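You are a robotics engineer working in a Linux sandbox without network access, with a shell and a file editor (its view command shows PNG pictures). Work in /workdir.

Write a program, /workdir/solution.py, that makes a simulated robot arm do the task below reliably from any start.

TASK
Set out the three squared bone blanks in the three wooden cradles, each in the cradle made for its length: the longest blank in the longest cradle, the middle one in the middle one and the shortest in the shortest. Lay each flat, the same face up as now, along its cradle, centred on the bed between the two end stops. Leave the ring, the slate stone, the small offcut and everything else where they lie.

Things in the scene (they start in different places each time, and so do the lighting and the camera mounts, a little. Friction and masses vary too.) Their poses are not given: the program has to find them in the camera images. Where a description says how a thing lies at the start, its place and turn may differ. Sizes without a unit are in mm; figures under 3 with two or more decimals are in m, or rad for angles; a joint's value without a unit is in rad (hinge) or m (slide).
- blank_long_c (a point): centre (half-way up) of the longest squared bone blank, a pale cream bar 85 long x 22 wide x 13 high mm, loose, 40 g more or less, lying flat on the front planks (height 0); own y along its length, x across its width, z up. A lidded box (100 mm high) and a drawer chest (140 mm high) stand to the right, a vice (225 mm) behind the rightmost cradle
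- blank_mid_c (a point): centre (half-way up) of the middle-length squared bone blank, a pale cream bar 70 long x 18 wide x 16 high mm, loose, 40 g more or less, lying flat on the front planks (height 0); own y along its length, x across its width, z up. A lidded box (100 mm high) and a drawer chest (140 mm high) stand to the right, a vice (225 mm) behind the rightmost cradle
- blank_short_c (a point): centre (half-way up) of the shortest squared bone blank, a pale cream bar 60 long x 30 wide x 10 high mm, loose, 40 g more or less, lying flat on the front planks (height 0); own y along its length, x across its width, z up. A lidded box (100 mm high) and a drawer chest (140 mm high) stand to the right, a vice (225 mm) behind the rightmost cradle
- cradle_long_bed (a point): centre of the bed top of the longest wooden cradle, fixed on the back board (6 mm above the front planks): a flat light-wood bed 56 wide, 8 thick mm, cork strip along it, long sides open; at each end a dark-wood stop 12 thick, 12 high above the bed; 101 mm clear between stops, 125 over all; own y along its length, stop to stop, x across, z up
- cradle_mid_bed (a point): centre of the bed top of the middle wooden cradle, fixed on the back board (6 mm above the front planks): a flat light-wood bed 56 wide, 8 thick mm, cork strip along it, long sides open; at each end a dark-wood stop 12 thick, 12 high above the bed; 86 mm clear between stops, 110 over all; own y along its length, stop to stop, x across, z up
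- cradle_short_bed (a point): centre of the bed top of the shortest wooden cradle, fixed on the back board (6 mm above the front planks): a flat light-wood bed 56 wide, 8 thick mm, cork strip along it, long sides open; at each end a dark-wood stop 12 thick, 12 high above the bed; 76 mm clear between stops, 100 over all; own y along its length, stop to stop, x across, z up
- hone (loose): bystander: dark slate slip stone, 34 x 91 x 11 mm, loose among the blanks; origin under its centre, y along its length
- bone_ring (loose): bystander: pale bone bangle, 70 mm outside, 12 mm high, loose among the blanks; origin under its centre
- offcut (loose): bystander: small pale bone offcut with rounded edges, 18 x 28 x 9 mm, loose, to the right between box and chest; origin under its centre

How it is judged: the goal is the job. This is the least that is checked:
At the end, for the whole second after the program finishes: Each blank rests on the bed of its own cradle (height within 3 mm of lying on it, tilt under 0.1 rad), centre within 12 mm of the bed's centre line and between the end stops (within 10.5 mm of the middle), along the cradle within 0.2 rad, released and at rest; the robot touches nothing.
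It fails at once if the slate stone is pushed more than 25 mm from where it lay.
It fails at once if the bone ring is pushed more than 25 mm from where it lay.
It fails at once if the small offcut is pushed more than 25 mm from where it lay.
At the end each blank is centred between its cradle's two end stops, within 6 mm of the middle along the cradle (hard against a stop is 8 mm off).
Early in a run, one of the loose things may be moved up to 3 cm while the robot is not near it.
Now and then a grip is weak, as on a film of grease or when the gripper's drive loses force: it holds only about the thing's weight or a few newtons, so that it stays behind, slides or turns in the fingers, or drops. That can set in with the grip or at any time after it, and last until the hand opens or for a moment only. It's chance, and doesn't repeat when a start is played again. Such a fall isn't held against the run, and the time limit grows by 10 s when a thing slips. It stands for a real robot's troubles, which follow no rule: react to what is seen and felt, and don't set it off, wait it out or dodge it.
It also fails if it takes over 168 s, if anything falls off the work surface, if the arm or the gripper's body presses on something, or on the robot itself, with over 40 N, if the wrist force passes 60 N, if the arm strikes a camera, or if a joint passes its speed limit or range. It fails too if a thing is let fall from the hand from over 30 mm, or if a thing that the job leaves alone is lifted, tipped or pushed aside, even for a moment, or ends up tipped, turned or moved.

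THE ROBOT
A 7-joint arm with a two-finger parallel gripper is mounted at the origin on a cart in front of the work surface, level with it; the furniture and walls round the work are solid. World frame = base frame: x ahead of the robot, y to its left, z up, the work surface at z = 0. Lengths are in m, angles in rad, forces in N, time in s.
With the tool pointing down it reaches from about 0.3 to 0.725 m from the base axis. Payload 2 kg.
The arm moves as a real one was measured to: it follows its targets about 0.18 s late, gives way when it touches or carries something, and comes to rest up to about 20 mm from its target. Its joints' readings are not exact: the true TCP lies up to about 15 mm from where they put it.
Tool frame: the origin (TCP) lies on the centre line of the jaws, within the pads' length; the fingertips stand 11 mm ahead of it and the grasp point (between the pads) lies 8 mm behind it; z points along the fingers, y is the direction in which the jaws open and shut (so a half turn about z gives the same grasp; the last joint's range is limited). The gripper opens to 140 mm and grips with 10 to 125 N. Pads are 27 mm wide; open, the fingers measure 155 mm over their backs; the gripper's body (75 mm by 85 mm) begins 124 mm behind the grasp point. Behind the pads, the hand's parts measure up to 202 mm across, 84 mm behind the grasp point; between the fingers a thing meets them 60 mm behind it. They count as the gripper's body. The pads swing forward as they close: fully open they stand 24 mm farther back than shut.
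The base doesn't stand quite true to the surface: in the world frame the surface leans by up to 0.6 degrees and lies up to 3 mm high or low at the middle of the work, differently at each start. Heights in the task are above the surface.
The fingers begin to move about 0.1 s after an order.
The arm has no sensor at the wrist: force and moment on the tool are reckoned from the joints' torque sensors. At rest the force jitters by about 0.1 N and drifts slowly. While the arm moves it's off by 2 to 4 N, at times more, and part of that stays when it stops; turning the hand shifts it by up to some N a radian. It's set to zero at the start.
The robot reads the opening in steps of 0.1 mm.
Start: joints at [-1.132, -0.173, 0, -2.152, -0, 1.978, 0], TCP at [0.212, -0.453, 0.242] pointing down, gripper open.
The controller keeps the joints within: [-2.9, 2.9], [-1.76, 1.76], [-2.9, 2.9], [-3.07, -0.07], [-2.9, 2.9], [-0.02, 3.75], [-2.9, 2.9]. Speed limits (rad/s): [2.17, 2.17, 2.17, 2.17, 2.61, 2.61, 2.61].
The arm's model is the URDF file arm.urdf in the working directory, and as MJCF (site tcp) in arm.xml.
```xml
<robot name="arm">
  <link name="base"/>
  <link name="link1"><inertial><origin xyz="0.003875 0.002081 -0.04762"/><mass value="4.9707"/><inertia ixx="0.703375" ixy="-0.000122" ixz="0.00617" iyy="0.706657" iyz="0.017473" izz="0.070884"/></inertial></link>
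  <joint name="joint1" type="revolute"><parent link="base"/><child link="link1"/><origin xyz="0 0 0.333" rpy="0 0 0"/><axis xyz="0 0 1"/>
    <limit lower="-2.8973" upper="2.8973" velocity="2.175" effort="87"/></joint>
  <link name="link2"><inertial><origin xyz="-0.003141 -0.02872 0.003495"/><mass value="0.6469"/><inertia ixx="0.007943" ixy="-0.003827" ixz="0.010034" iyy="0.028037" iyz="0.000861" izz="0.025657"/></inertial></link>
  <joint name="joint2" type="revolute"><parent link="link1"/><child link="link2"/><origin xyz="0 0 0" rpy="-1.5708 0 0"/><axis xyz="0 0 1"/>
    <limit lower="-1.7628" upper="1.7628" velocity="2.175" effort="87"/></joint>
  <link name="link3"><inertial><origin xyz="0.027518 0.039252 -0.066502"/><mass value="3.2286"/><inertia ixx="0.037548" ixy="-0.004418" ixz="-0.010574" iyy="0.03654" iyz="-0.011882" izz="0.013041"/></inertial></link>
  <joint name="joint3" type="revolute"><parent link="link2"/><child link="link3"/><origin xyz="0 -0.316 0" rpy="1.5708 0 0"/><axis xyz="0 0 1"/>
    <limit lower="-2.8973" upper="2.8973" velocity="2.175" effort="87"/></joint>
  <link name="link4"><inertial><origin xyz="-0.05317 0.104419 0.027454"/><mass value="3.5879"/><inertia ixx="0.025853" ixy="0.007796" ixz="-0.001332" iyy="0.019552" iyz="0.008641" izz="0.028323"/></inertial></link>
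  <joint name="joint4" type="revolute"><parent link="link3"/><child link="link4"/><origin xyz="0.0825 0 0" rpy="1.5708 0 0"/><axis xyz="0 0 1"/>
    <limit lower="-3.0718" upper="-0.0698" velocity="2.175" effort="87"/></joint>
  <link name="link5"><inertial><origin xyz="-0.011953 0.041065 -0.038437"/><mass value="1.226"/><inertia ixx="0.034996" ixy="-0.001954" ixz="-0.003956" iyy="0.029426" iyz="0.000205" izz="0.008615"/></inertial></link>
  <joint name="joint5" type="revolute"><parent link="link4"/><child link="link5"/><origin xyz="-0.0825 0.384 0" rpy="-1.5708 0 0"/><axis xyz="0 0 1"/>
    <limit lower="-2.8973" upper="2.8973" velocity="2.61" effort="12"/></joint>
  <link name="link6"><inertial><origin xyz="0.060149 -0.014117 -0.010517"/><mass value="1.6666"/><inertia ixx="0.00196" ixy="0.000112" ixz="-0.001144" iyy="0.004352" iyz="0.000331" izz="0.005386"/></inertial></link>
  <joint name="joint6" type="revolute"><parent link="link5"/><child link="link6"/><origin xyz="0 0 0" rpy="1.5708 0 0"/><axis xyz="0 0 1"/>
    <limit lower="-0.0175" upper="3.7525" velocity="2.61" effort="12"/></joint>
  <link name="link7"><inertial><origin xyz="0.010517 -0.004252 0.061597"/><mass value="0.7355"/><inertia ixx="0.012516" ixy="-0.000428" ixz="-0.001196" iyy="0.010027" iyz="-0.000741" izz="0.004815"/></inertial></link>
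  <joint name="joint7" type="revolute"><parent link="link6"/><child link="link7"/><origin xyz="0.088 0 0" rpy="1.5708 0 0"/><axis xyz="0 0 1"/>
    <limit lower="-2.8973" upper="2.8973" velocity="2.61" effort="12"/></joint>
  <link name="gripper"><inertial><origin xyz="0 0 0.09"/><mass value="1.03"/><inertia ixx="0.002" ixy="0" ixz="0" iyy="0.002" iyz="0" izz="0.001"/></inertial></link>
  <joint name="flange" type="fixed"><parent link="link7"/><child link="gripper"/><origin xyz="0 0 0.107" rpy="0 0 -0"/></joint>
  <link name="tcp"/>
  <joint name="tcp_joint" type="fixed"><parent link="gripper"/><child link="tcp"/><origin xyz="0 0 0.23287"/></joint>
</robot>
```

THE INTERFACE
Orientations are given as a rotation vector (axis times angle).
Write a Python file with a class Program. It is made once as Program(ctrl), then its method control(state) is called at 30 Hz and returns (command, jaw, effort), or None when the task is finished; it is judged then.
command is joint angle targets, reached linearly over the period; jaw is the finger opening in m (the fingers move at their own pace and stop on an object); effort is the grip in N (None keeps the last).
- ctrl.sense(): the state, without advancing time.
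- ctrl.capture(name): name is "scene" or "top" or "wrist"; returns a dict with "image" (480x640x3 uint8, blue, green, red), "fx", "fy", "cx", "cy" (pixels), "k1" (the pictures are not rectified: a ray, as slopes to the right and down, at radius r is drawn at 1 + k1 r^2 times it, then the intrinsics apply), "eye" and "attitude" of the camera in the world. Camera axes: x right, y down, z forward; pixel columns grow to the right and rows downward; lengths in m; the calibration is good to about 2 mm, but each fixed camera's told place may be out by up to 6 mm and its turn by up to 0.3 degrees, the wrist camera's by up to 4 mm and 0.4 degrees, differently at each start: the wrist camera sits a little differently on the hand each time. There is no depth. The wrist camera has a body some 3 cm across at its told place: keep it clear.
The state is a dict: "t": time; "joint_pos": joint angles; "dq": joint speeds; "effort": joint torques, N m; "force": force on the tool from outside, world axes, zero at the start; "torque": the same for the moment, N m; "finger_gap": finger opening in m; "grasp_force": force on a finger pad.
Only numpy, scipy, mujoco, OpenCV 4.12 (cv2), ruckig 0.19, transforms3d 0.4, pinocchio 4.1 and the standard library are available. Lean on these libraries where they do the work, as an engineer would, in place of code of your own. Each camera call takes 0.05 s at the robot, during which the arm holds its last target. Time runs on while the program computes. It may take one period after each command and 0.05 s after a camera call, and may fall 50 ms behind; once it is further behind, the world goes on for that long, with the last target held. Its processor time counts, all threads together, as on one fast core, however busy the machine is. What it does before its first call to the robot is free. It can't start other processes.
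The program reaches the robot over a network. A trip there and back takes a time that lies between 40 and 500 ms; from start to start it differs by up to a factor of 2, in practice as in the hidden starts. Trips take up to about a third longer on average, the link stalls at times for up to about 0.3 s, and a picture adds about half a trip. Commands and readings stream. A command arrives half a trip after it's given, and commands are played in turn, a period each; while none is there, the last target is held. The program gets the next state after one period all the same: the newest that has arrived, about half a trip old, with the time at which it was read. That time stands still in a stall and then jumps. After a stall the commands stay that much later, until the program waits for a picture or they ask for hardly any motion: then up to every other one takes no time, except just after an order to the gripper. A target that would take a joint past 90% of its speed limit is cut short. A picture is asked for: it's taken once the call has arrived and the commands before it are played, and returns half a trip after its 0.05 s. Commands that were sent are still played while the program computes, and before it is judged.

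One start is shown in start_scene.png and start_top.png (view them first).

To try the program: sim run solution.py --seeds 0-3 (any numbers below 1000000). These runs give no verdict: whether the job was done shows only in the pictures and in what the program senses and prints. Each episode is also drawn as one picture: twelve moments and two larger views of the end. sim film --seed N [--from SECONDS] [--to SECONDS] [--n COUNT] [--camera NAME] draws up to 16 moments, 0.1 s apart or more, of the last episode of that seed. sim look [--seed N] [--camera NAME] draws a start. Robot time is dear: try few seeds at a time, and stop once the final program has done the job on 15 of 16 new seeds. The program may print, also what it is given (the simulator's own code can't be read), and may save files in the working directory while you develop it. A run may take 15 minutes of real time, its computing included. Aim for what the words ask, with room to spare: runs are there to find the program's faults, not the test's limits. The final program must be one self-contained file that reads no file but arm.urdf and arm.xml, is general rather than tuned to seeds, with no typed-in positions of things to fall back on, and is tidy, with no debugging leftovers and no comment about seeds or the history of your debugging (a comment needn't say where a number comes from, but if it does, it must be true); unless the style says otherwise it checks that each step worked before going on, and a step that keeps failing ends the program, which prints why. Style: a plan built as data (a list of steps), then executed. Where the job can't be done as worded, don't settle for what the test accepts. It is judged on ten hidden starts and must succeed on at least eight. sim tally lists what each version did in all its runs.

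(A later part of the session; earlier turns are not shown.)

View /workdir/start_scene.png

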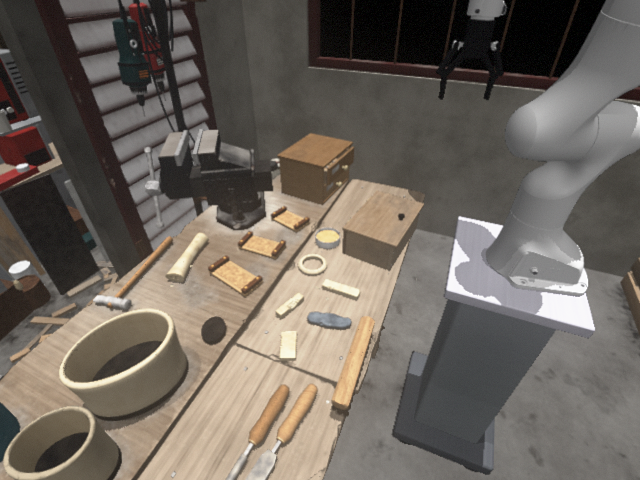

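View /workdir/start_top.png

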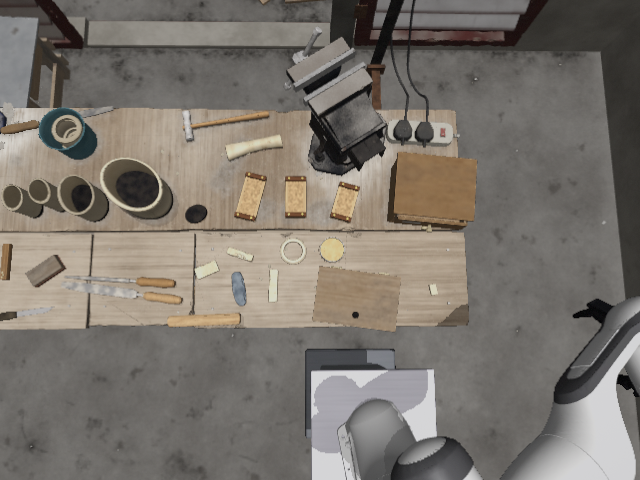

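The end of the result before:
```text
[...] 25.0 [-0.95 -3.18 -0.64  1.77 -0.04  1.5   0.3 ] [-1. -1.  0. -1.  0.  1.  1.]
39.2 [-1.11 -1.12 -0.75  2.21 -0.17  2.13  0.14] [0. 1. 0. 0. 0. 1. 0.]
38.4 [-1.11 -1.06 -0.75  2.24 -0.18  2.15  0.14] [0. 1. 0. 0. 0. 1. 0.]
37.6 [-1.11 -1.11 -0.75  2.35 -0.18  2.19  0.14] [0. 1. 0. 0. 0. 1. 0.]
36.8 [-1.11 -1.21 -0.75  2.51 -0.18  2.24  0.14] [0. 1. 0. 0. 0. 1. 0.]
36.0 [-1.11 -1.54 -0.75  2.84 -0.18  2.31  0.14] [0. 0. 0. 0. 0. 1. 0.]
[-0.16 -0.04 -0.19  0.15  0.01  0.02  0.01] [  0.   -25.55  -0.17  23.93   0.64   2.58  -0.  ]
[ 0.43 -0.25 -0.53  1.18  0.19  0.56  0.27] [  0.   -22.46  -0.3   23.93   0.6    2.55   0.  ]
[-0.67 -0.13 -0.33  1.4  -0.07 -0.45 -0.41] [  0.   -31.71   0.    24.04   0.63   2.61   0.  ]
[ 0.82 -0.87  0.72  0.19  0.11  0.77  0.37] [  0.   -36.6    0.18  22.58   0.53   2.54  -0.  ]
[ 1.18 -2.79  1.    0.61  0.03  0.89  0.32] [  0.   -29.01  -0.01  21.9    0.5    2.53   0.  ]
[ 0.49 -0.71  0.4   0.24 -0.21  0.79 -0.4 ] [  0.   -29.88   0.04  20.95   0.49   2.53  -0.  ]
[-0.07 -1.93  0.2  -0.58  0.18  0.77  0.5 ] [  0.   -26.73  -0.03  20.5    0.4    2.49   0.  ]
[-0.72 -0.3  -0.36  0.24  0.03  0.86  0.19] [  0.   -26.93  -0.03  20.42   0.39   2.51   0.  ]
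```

```bash
cd /workdir; for s in $(seq 7 30); do sim look --seed $s --camera top; done | tail -1; cat > dev/v.py <<'E'
import cv2,numpy as np,pickle
fr,log=pickle.load(open('data/p1_506609.pkl','rb'))
w=[f['image'] for f in fr if f['name']=='wrist'][1:]
w1=cv2.imread('pics/film_3_1.png')[675:,:600]; w1=cv2.resize(w1,(640,480))
def feats(im):
    L=np.log(cv2.GaussianBlur(im.astype(np.float32),(0,0),0.8)+2)
    b,g,r=L[...,0],L[...,1],L[...,2]
    f1=g-b;f2=r-g
    f=lambda x,a,b:np.clip((x-a)/(b-a)*255,0,255).astype(np.uint8)
    return np.hstack([f(f1,0,.5),f(f2,0,.3),f(f1-1.3*f2,-.15,.25)])
cv2.imwrite('m.png',np.vstack([feats(w[1]),feats(w[4]),feats(w1)]))
ims=[cv2.imread(f'pics/look_{i}.png') for i in range(8,32)]
c=[i[130:350,150:490] for i in ims]
cv2.imwrite('m2.png',np.vstack([np.hstack(c[i:i+4]) for i in range(0,24,4)]))
E
python dev/v.py
```

View /workdir/m.png

View /workdir/m2.png

```text
picture: /workdir/pics/look_31.png
```

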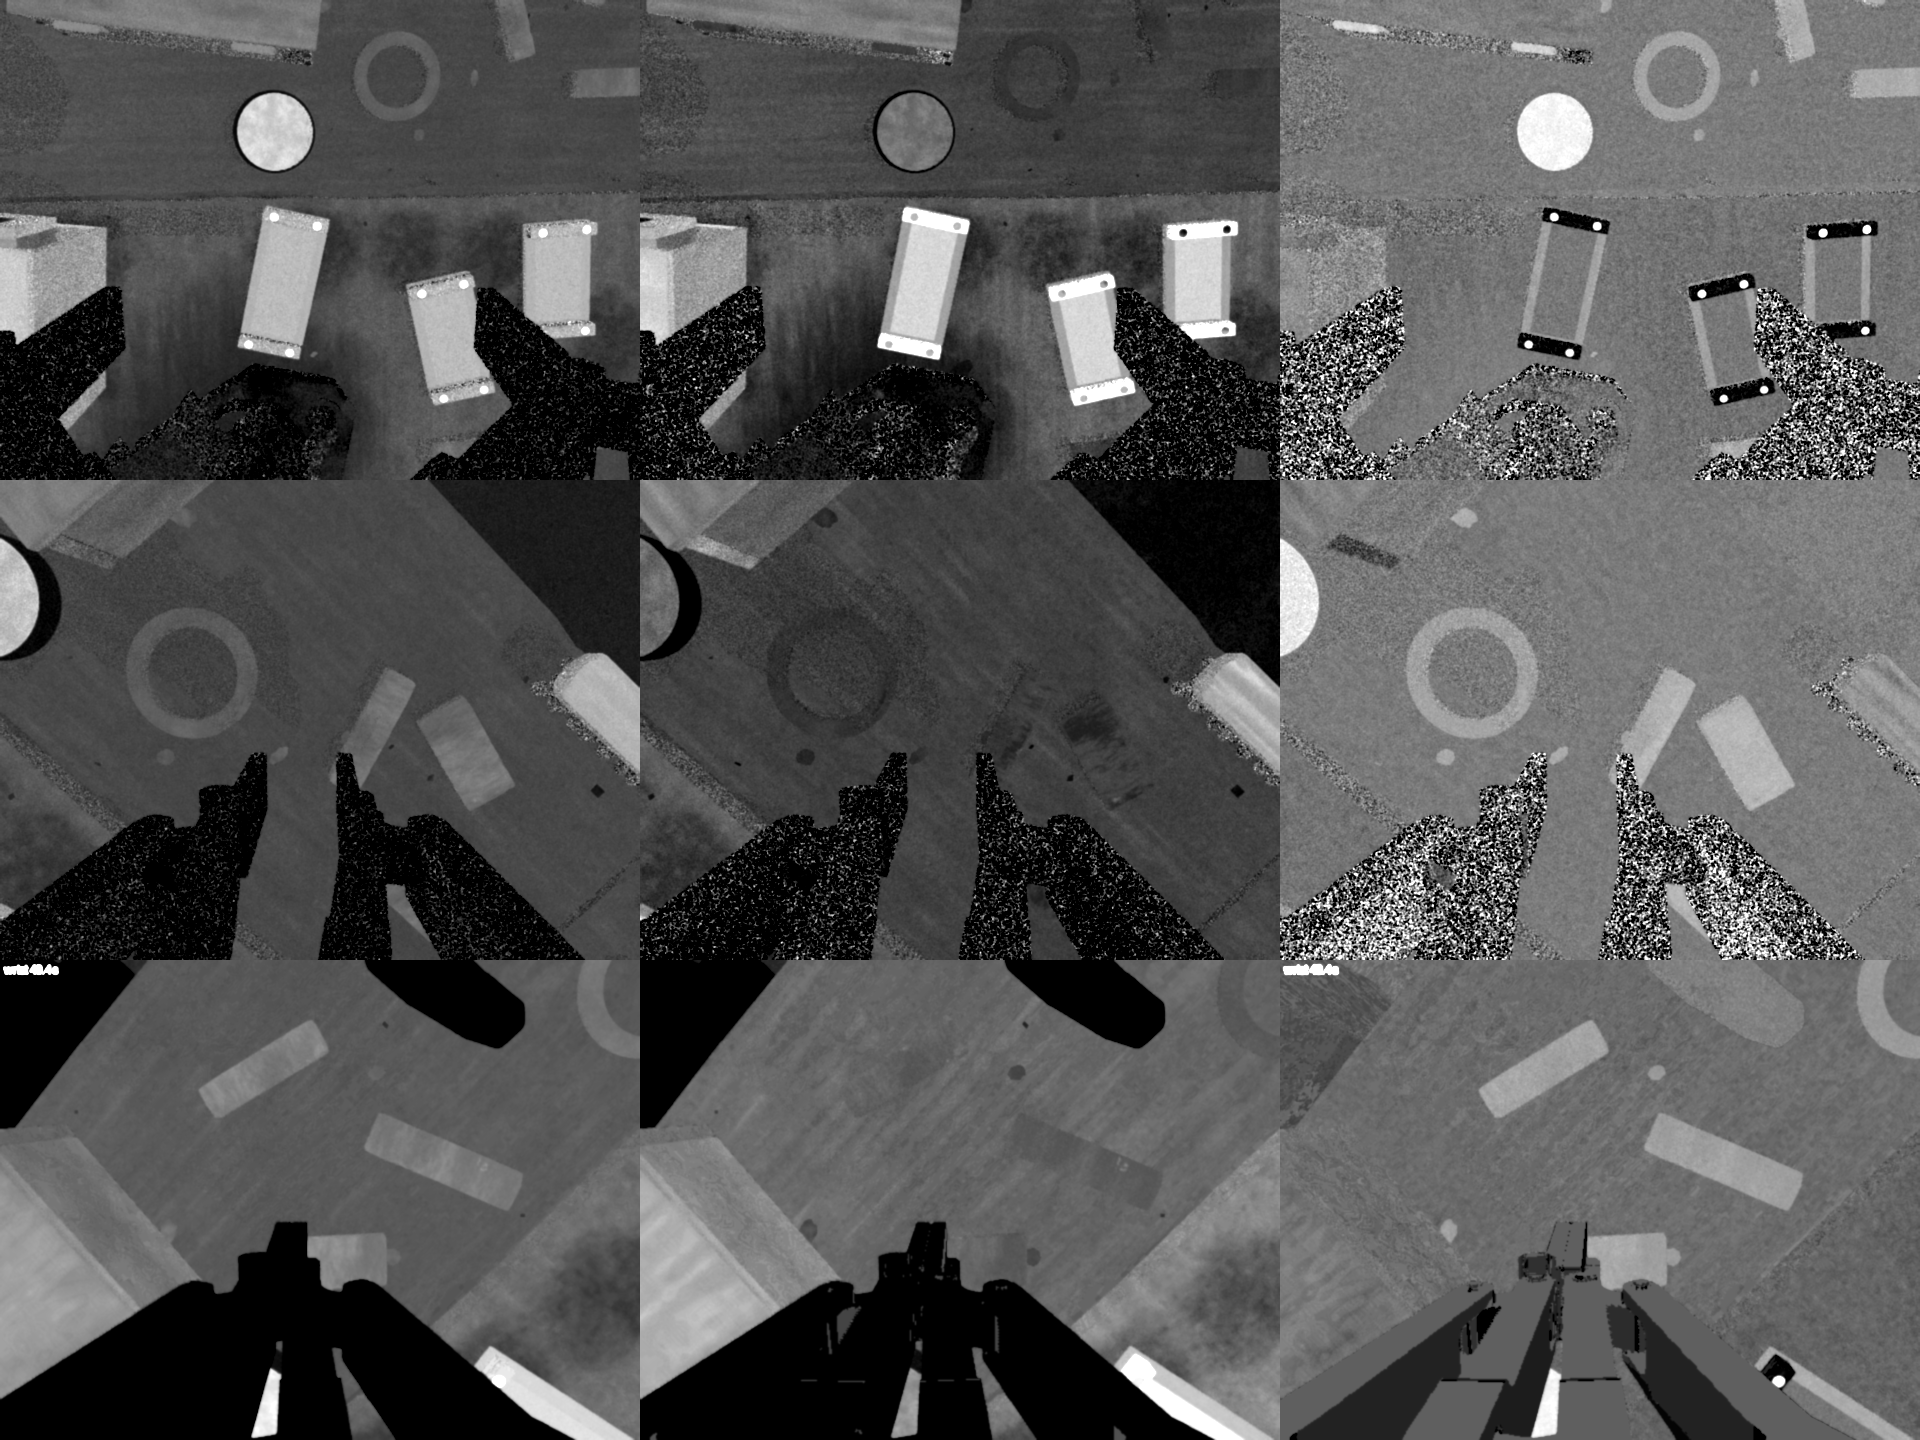

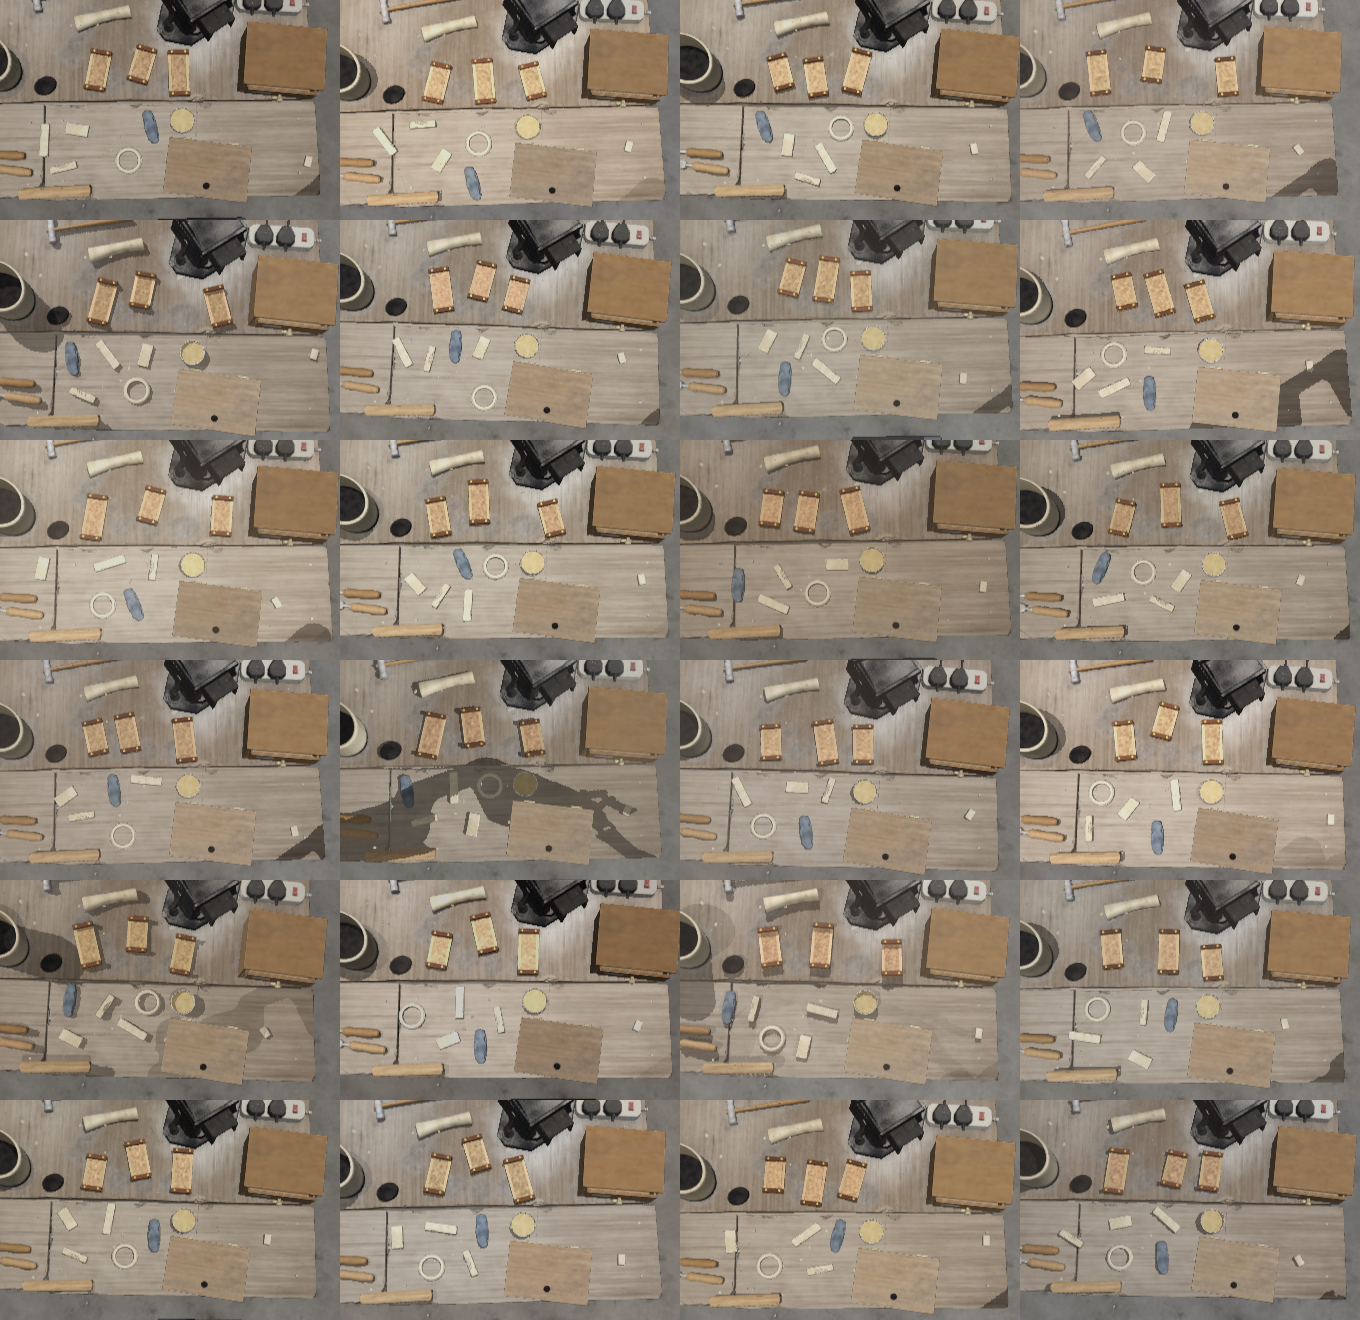

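```bash
cd /workdir; cat > dev/v.py <<'E'
import cv2,numpy as np,pickle
def feats(im):
    L=np.log(im.astype(np.float32)+2)
    b,g,r=L[...,0],L[...,1],L[...,2]
    f1=g-b;f2=r-g
    f=lambda x,a,b:cv2.cvtColor(np.clip((x-a)/(b-a)*255,0,255).astype(np.uint8),cv2.COLOR_GRAY2BGR)
    return np.hstack([im,f(f1,0,.5),f(f2,0,.3),f(f1-1.3*f2,-.15,.25)])
ims=[cv2.imread(f'pics/look_{i+1}.png')[150:330,170:400] for i in (24,20,17,23,22)]
cv2.imwrite('m.png',cv2.resize(np.vstack([feats(i) for i in ims]),None,fx=2,fy=2,interpolation=cv2.INTER_NEAREST))
E
python dev/v.py
```

View /workdir/m.png

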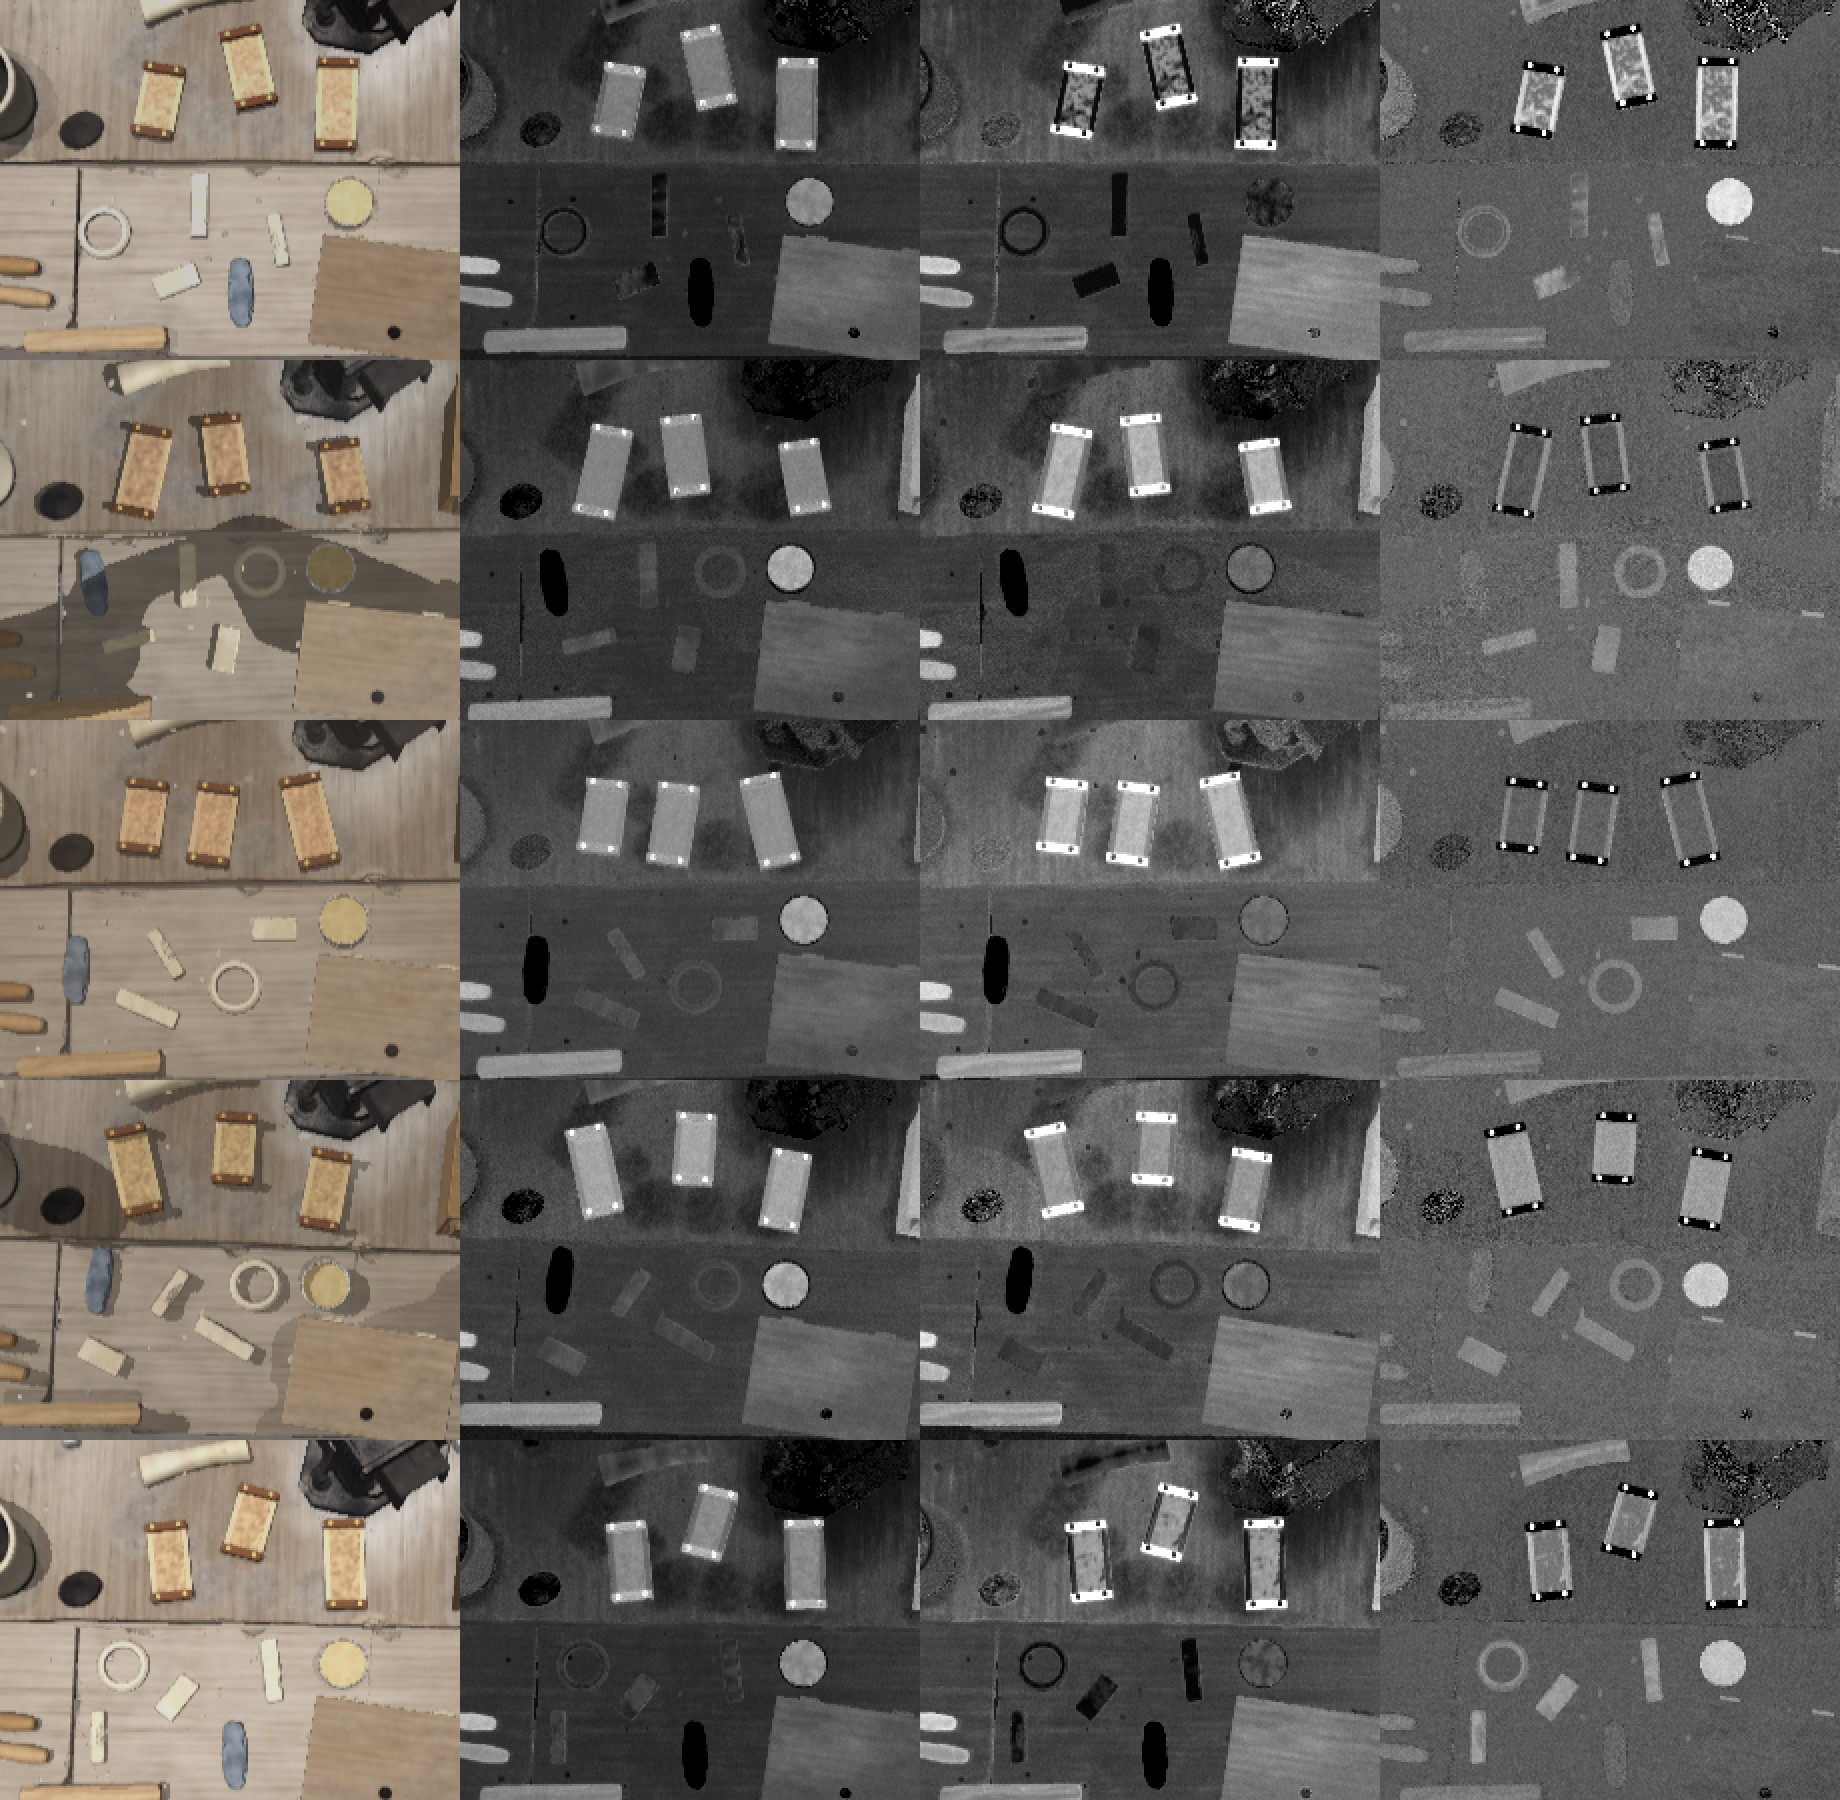

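```bash
cd /workdir; cat > dev/v.py <<'E'
import cv2,numpy as np,pickle
np.set_printoptions(precision=3,suppress=True)
P={24:dict(long=(100,22),short=(88,100),mid=(139,60),plank=(110,70),slate=(120,106),cork=(168,50-180),tin=(175,21)),}
def ch(im,x,y,r=1):
    p=im[y-r:y+r+1,x-r:x+r+1].reshape(-1,3).mean(0)+2;b,g,rr=np.log(p);return np.array([g-b,rr-g,(g-b)-1.3*(rr-g),p[1]])
pts={24:dict(long=(199,205),short=(178,282),mid=(277,240),plank=(220,240),slate=(240,290),cork=(337,105),side=(320,105),stop=(337,62),tin=(350,202),board=(290,120),box=(400,290),beam=(100,340)),
20:dict(long=(187,570-360),short=(225,650-360),plank=(260,670-360),plankS=(140,580-360),slate=(93,570-360),cork=(225,95),stop=(222,58),tin=(330,208),board=(290,120),box=(400,290)),
17:dict(long=(147,1008-720),short=(274,929-720),plank=(220,220),slate=(76,250),cork=(310,100),stop=(300,60),tin=(343,200),board=(260,120),box=(400,290)),
22:dict(long=(272,1668-1440),short=(177,1697-1440),plank=(220,220),slate=(235,315),cork=(345,125),stop=(345,83),tin=(343,222),board=(290,120),box=(400,320))}
for s,d in pts.items():
    im=cv2.imread(f'pics/look_{s+1}.png')[150:330,170:400]
    print(s)
    for k,(x,y) in d.items(): print('  ',k,ch(im,x//2,y//2,0 if k in('stop','side') else 1))
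E
python dev/v.py
```

```text
24
   long [  0.072   0.015   0.053 203.   ]
   short [  0.084   0.012   0.069 203.667]
   mid [  0.092   0.034   0.048 192.   ]
   plank [  0.081   0.064  -0.002 177.667]
   slate [ -0.096  -0.078   0.005 131.   ]
   cork [  0.252   0.16    0.044 170.556]
   side [  0.213   0.015   0.194 203.   ]
   stop [ 0.336  0.427 -0.218 77.   ]
   tin [  0.252   0.027   0.217 196.889]
   board [  0.092   0.084  -0.017 149.667]
   box [  0.222   0.171  -0.    124.333]
   beam [  0.244   0.148   0.053 171.111]
20
   long [  0.152   0.064   0.069 113.333]
   short [  0.145   0.061   0.066 186.556]
   plank [  0.101   0.064   0.018 152.111]
   plankS [ 0.104  0.072  0.01  87.778]
   slate [ -0.072  -0.078   0.03  124.111]
   cork [  0.257   0.212  -0.019 141.778]
   stop [ 0.298  0.364 -0.176 66.   ]
   tin [  0.321   0.116   0.17  101.111]
   board [  0.086   0.072  -0.007 124.   ]
   box [  0.189   0.132   0.017 139.556]
17
   long [  0.164   0.078   0.063 183.667]
   short [  0.174   0.083   0.067 181.111]
   plank [  0.123   0.095  -0.    148.444]
   slate [ -0.046  -0.034  -0.002 106.   ]
   cork [  0.273   0.211  -0.001 160.   ]
   stop [ 0.329  0.355 -0.133 75.   ]
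   tin [  0.304   0.121   0.147 171.667]
   board [  0.105   0.093  -0.016 123.667]
   box [  0.2     0.141   0.017 135.222]
22
   long [  0.125   0.019   0.1   222.667]
   short [  0.133   0.029   0.095 220.444]
   plank [  0.086   0.075  -0.012 186.   ]
   slate [ -0.084  -0.069   0.006 136.222]
   cork [  0.267   0.172   0.043 183.   ]
   stop [ 0.352  0.409 -0.18  91.   ]
   tin [  0.257   0.074   0.16  210.   ]
   board [  0.132   0.115  -0.018 152.333]
   box [  0.194   0.154  -0.006 143.667]
```

```bash
cd /workdir; python -c "
import cv2,numpy as np,pickle
fr,log=pickle.load(open('data/p1_506609.pkl','rb'))
a=fr[0]['image'][60:350,150:490];b=fr[1]['image'][110:430,140:440]
cv2.imwrite('m.png',cv2.resize(a,None,fx=4,fy=4,interpolation=cv2.INTER_CUBIC))
cv2.imwrite('m2.png',cv2.resize(b,None,fx=4,fy=4,interpolation=cv2.INTER_CUBIC))
w=fr[2]['image'];print(w[300:305,85:90,1],w[400:403,560:565,2])
w=fr[5]['image'];print(w[330:333,370:375],w[255:258,130:135])
cv2.imwrite('m3.png',np.hstack([cv2.resize(w,None,fx=8,fy=8,interpolation=cv2.INTER_NEAREST) for w in (fr[2]['image'][270:370,70:150],fr[2]['image'][270:370,450:530])]))
"
```

View /workdir/m.png

View /workdir/m2.png

View /workdir/m3.png

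```text
[[21 19 29 13 12]
 [30 20 33 23 35]
 [27 12 14 10 16]
 [31 17 30 27 22]
 [14 12 25 20 20]] [[21 19 27 19 22]
 [31 18 30 22 27]
 [27 23 28 30 11]]
[[[23 24 18]
  [18 14 15]
  [28 21 17]
  [12 12 11]
  [24 27 24]]

 [[ 8  9  9]
  [16 12 11]
  [17 15 15]
  [29 28 31]
  [22 28 26]]

 [[13 13 17]
  [22 20 21]
  [10 12  8]
  [15 23 17]
  [18 13 16]]] [[[ 21  34  53]
  [ 35  44  62]
  [ 35  64  84]
  [ 55 100 124]
  [ 49  97 118]]

 [[ 29  39  58]
  [ 19  31  53]
  [ 36  51  64]
  [ 43  73  92]
  [ 54  96 119]]

 [[ 33  41  61]
  [ 29  36  57]
  [ 34  40  55]
  [ 30  42  58]
  [ 38  56  75]]]
```

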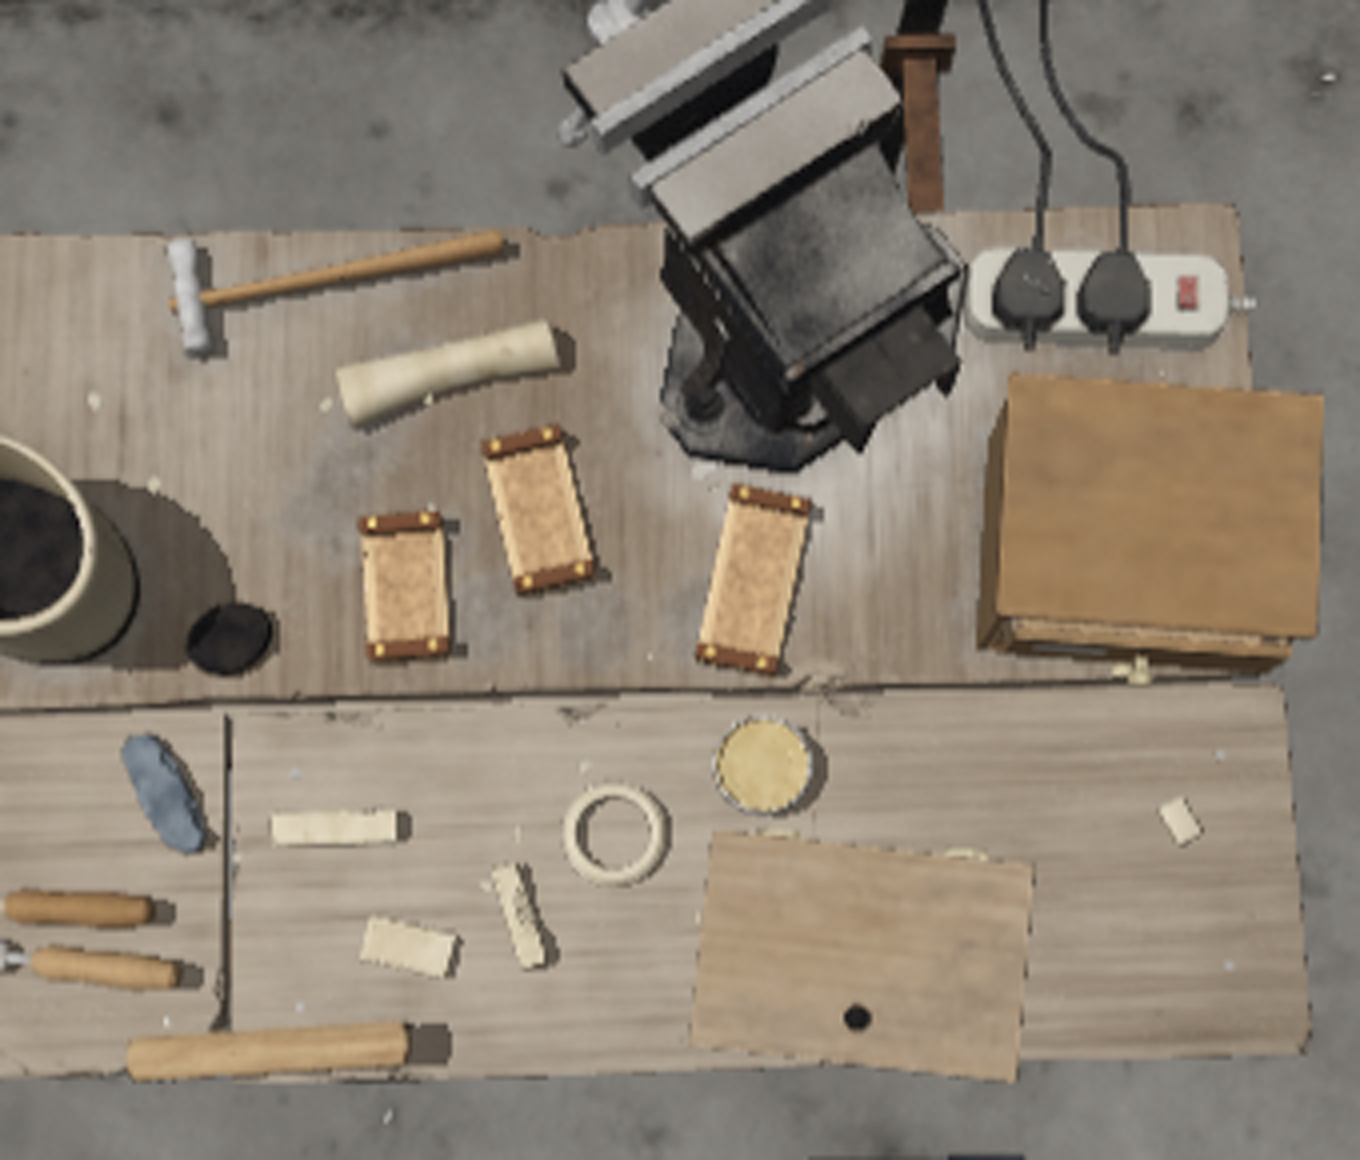

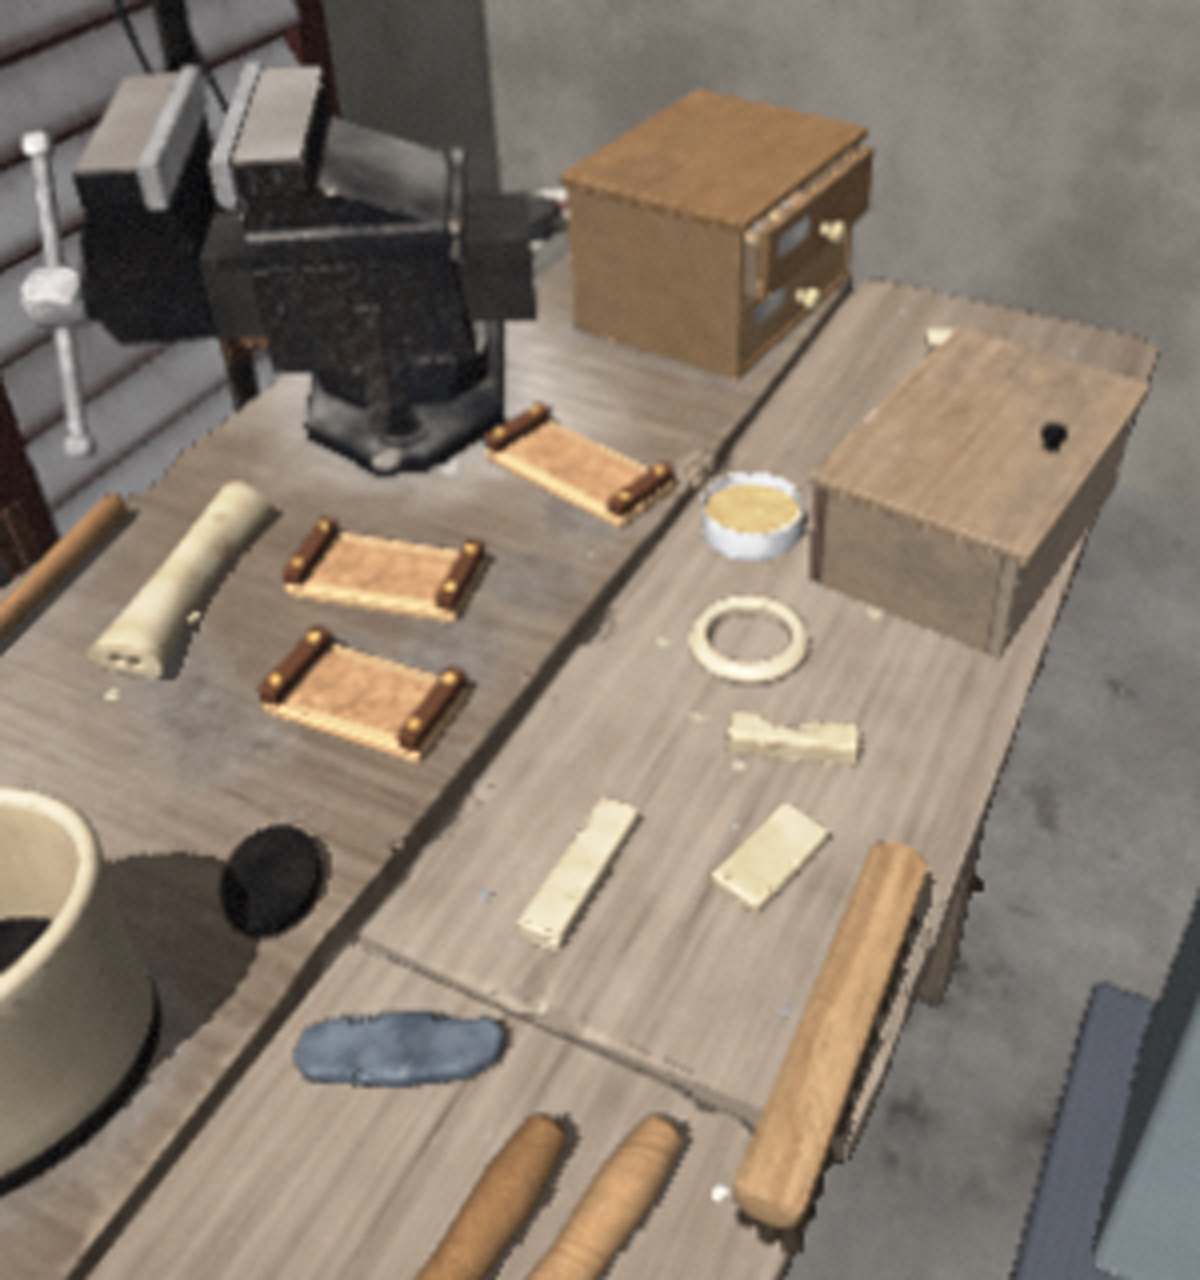

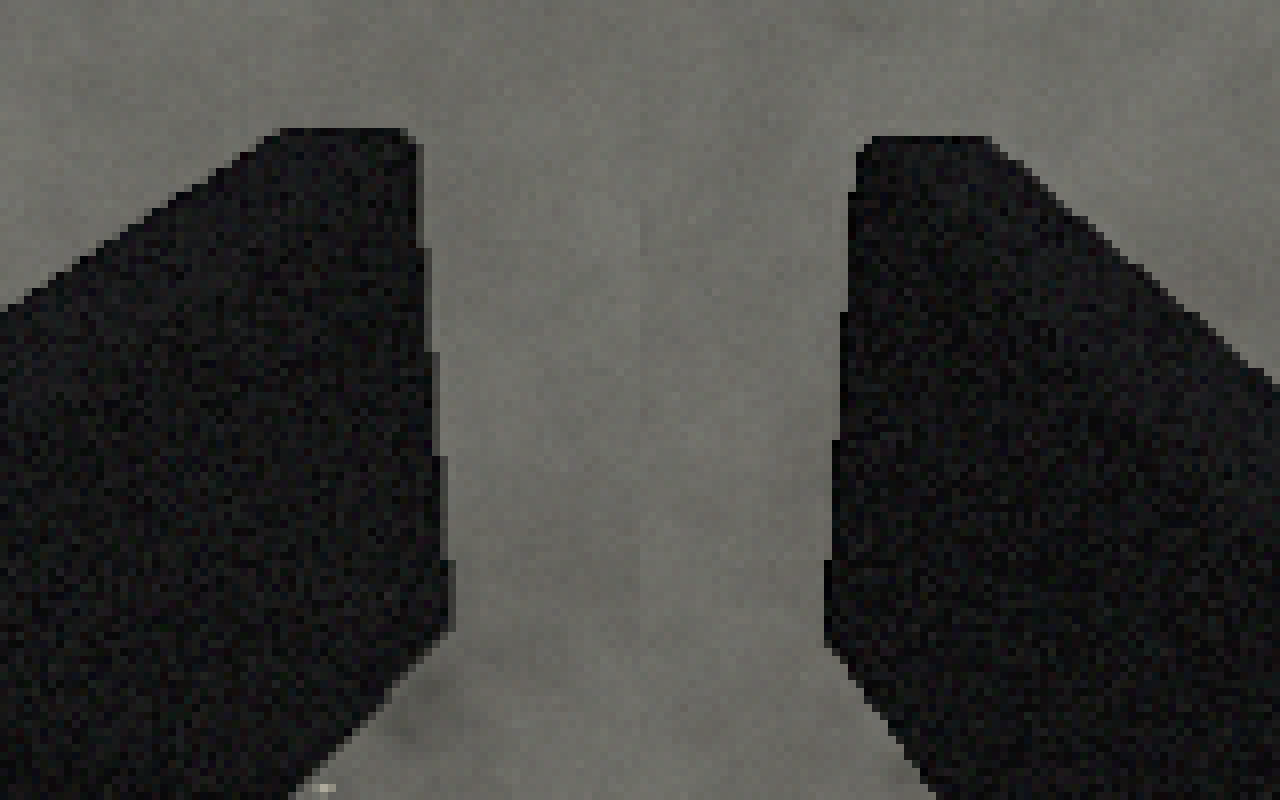

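```bash
cd /workdir; cat > dev/tri.py <<'E'
import cv2,numpy as np,pickle
from scipy.spatial.transform import Rotation as Ro
np.set_printoptions(precision=4,suppress=True)
fr,log=pickle.load(open('data/p1_506609.pkl','rb'))
def ray(f,u,v):
    d=np.array([(u-f['cx'])/f['fx'],(v-f['cy'])/f['fy']]);x=d.copy()
    for i in range(5):x=d/(1+f['k1']*x@x)
    r=Ro.from_rotvec(f['attitude']).apply([*x,1]);return f['eye'],r/np.linalg.norm(r)
def tri(a,b):
    R=[ray(fr[0],150+a[0]/4-.4,60+a[1]/4-.4),ray(fr[1],140+b[0]/4-.4,110+b[1]/4-.4)]
    A=sum(np.eye(3)-np.outer(d,d) for o,d in R);B=sum((np.eye(3)-np.outer(d,d))@o for o,d in R)
    p=np.linalg.solve(A,B);return p,np.linalg.norm(np.cross(p-R[0][0],R[0][1]))
for n,a,b in [('tail',(862,447),(530,232)),('anvil',(795,372),(455,225)),('tin',(763,765),(752,505)),('boxc',(712,833),(812,478)),('boxc2',(692,1042),(1020,555)),('chest',(1000,615),(742,222)),('pin',(742,492),(498,437)),('pin2',(708,655),(628,500)),('beam',(403,1040),(900,850)),('long',(335,828),(580,865)),('bone',(450,375),(185,570))]:print(n,*tri(a,b))
# fingertips in tool frame
import mujoco
m=mujoco.MjModel.from_xml_path('arm.xml');d=mujoco.MjData(m);f=fr[2];d.qpos[:]=f['st']['joint_pos'];mujoco.mj_kinematics(m,d);p=d.site_xpos[0];R=d.site_xmat[0].reshape(3,3)
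for u,v in [(122.2,285.5),(126.5,348.5),(476.3,286.5),(472.5,349.5),(109,285.5),(113,348),(469,284),(465.5,347)]:
    o,r=ray(f,u,v);o=R.T@(o-p);r=R.T@r;print(o+r*(-.013-o[2])/r[2])
E
python dev/tri.py
```

```text
tail [0.652  0.0374 0.1329] 0.0030645407384823718
anvil [0.6913 0.076  0.1492] 0.0029120080461074067
tin [0.4653 0.1017 0.0077] 0.0027031702887925653
boxc [0.4122 0.1376 0.0717] 0.0026643732725764894
boxc2 [0.2813 0.1548 0.0717] 0.0013450386636009995
chest [ 0.5377 -0.046   0.1268] 0.0015852638290175121
pin [0.6551 0.1087 0.0104] 0.0038828814753987
pin2 [0.54   0.1358 0.0123] 0.004343219114454939
beam [0.2865 0.3426 0.0347] 0.0037402068061859763
long [0.4319 0.3925 0.0023] 0.002992102668529736
bone [0.7488 0.3109 0.0141] 0.0003544090998169921
[-0.011   0.0687 -0.013 ]
[ 0.0155  0.069  -0.013 ]
[-0.0105 -0.071  -0.013 ]
[ 0.0159 -0.071  -0.013 ]
[-0.011   0.0739 -0.013 ]
[ 0.0152  0.0744 -0.013 ]
[-0.0115 -0.068  -0.013 ]
[ 0.0149 -0.0681 -0.013 ]
```

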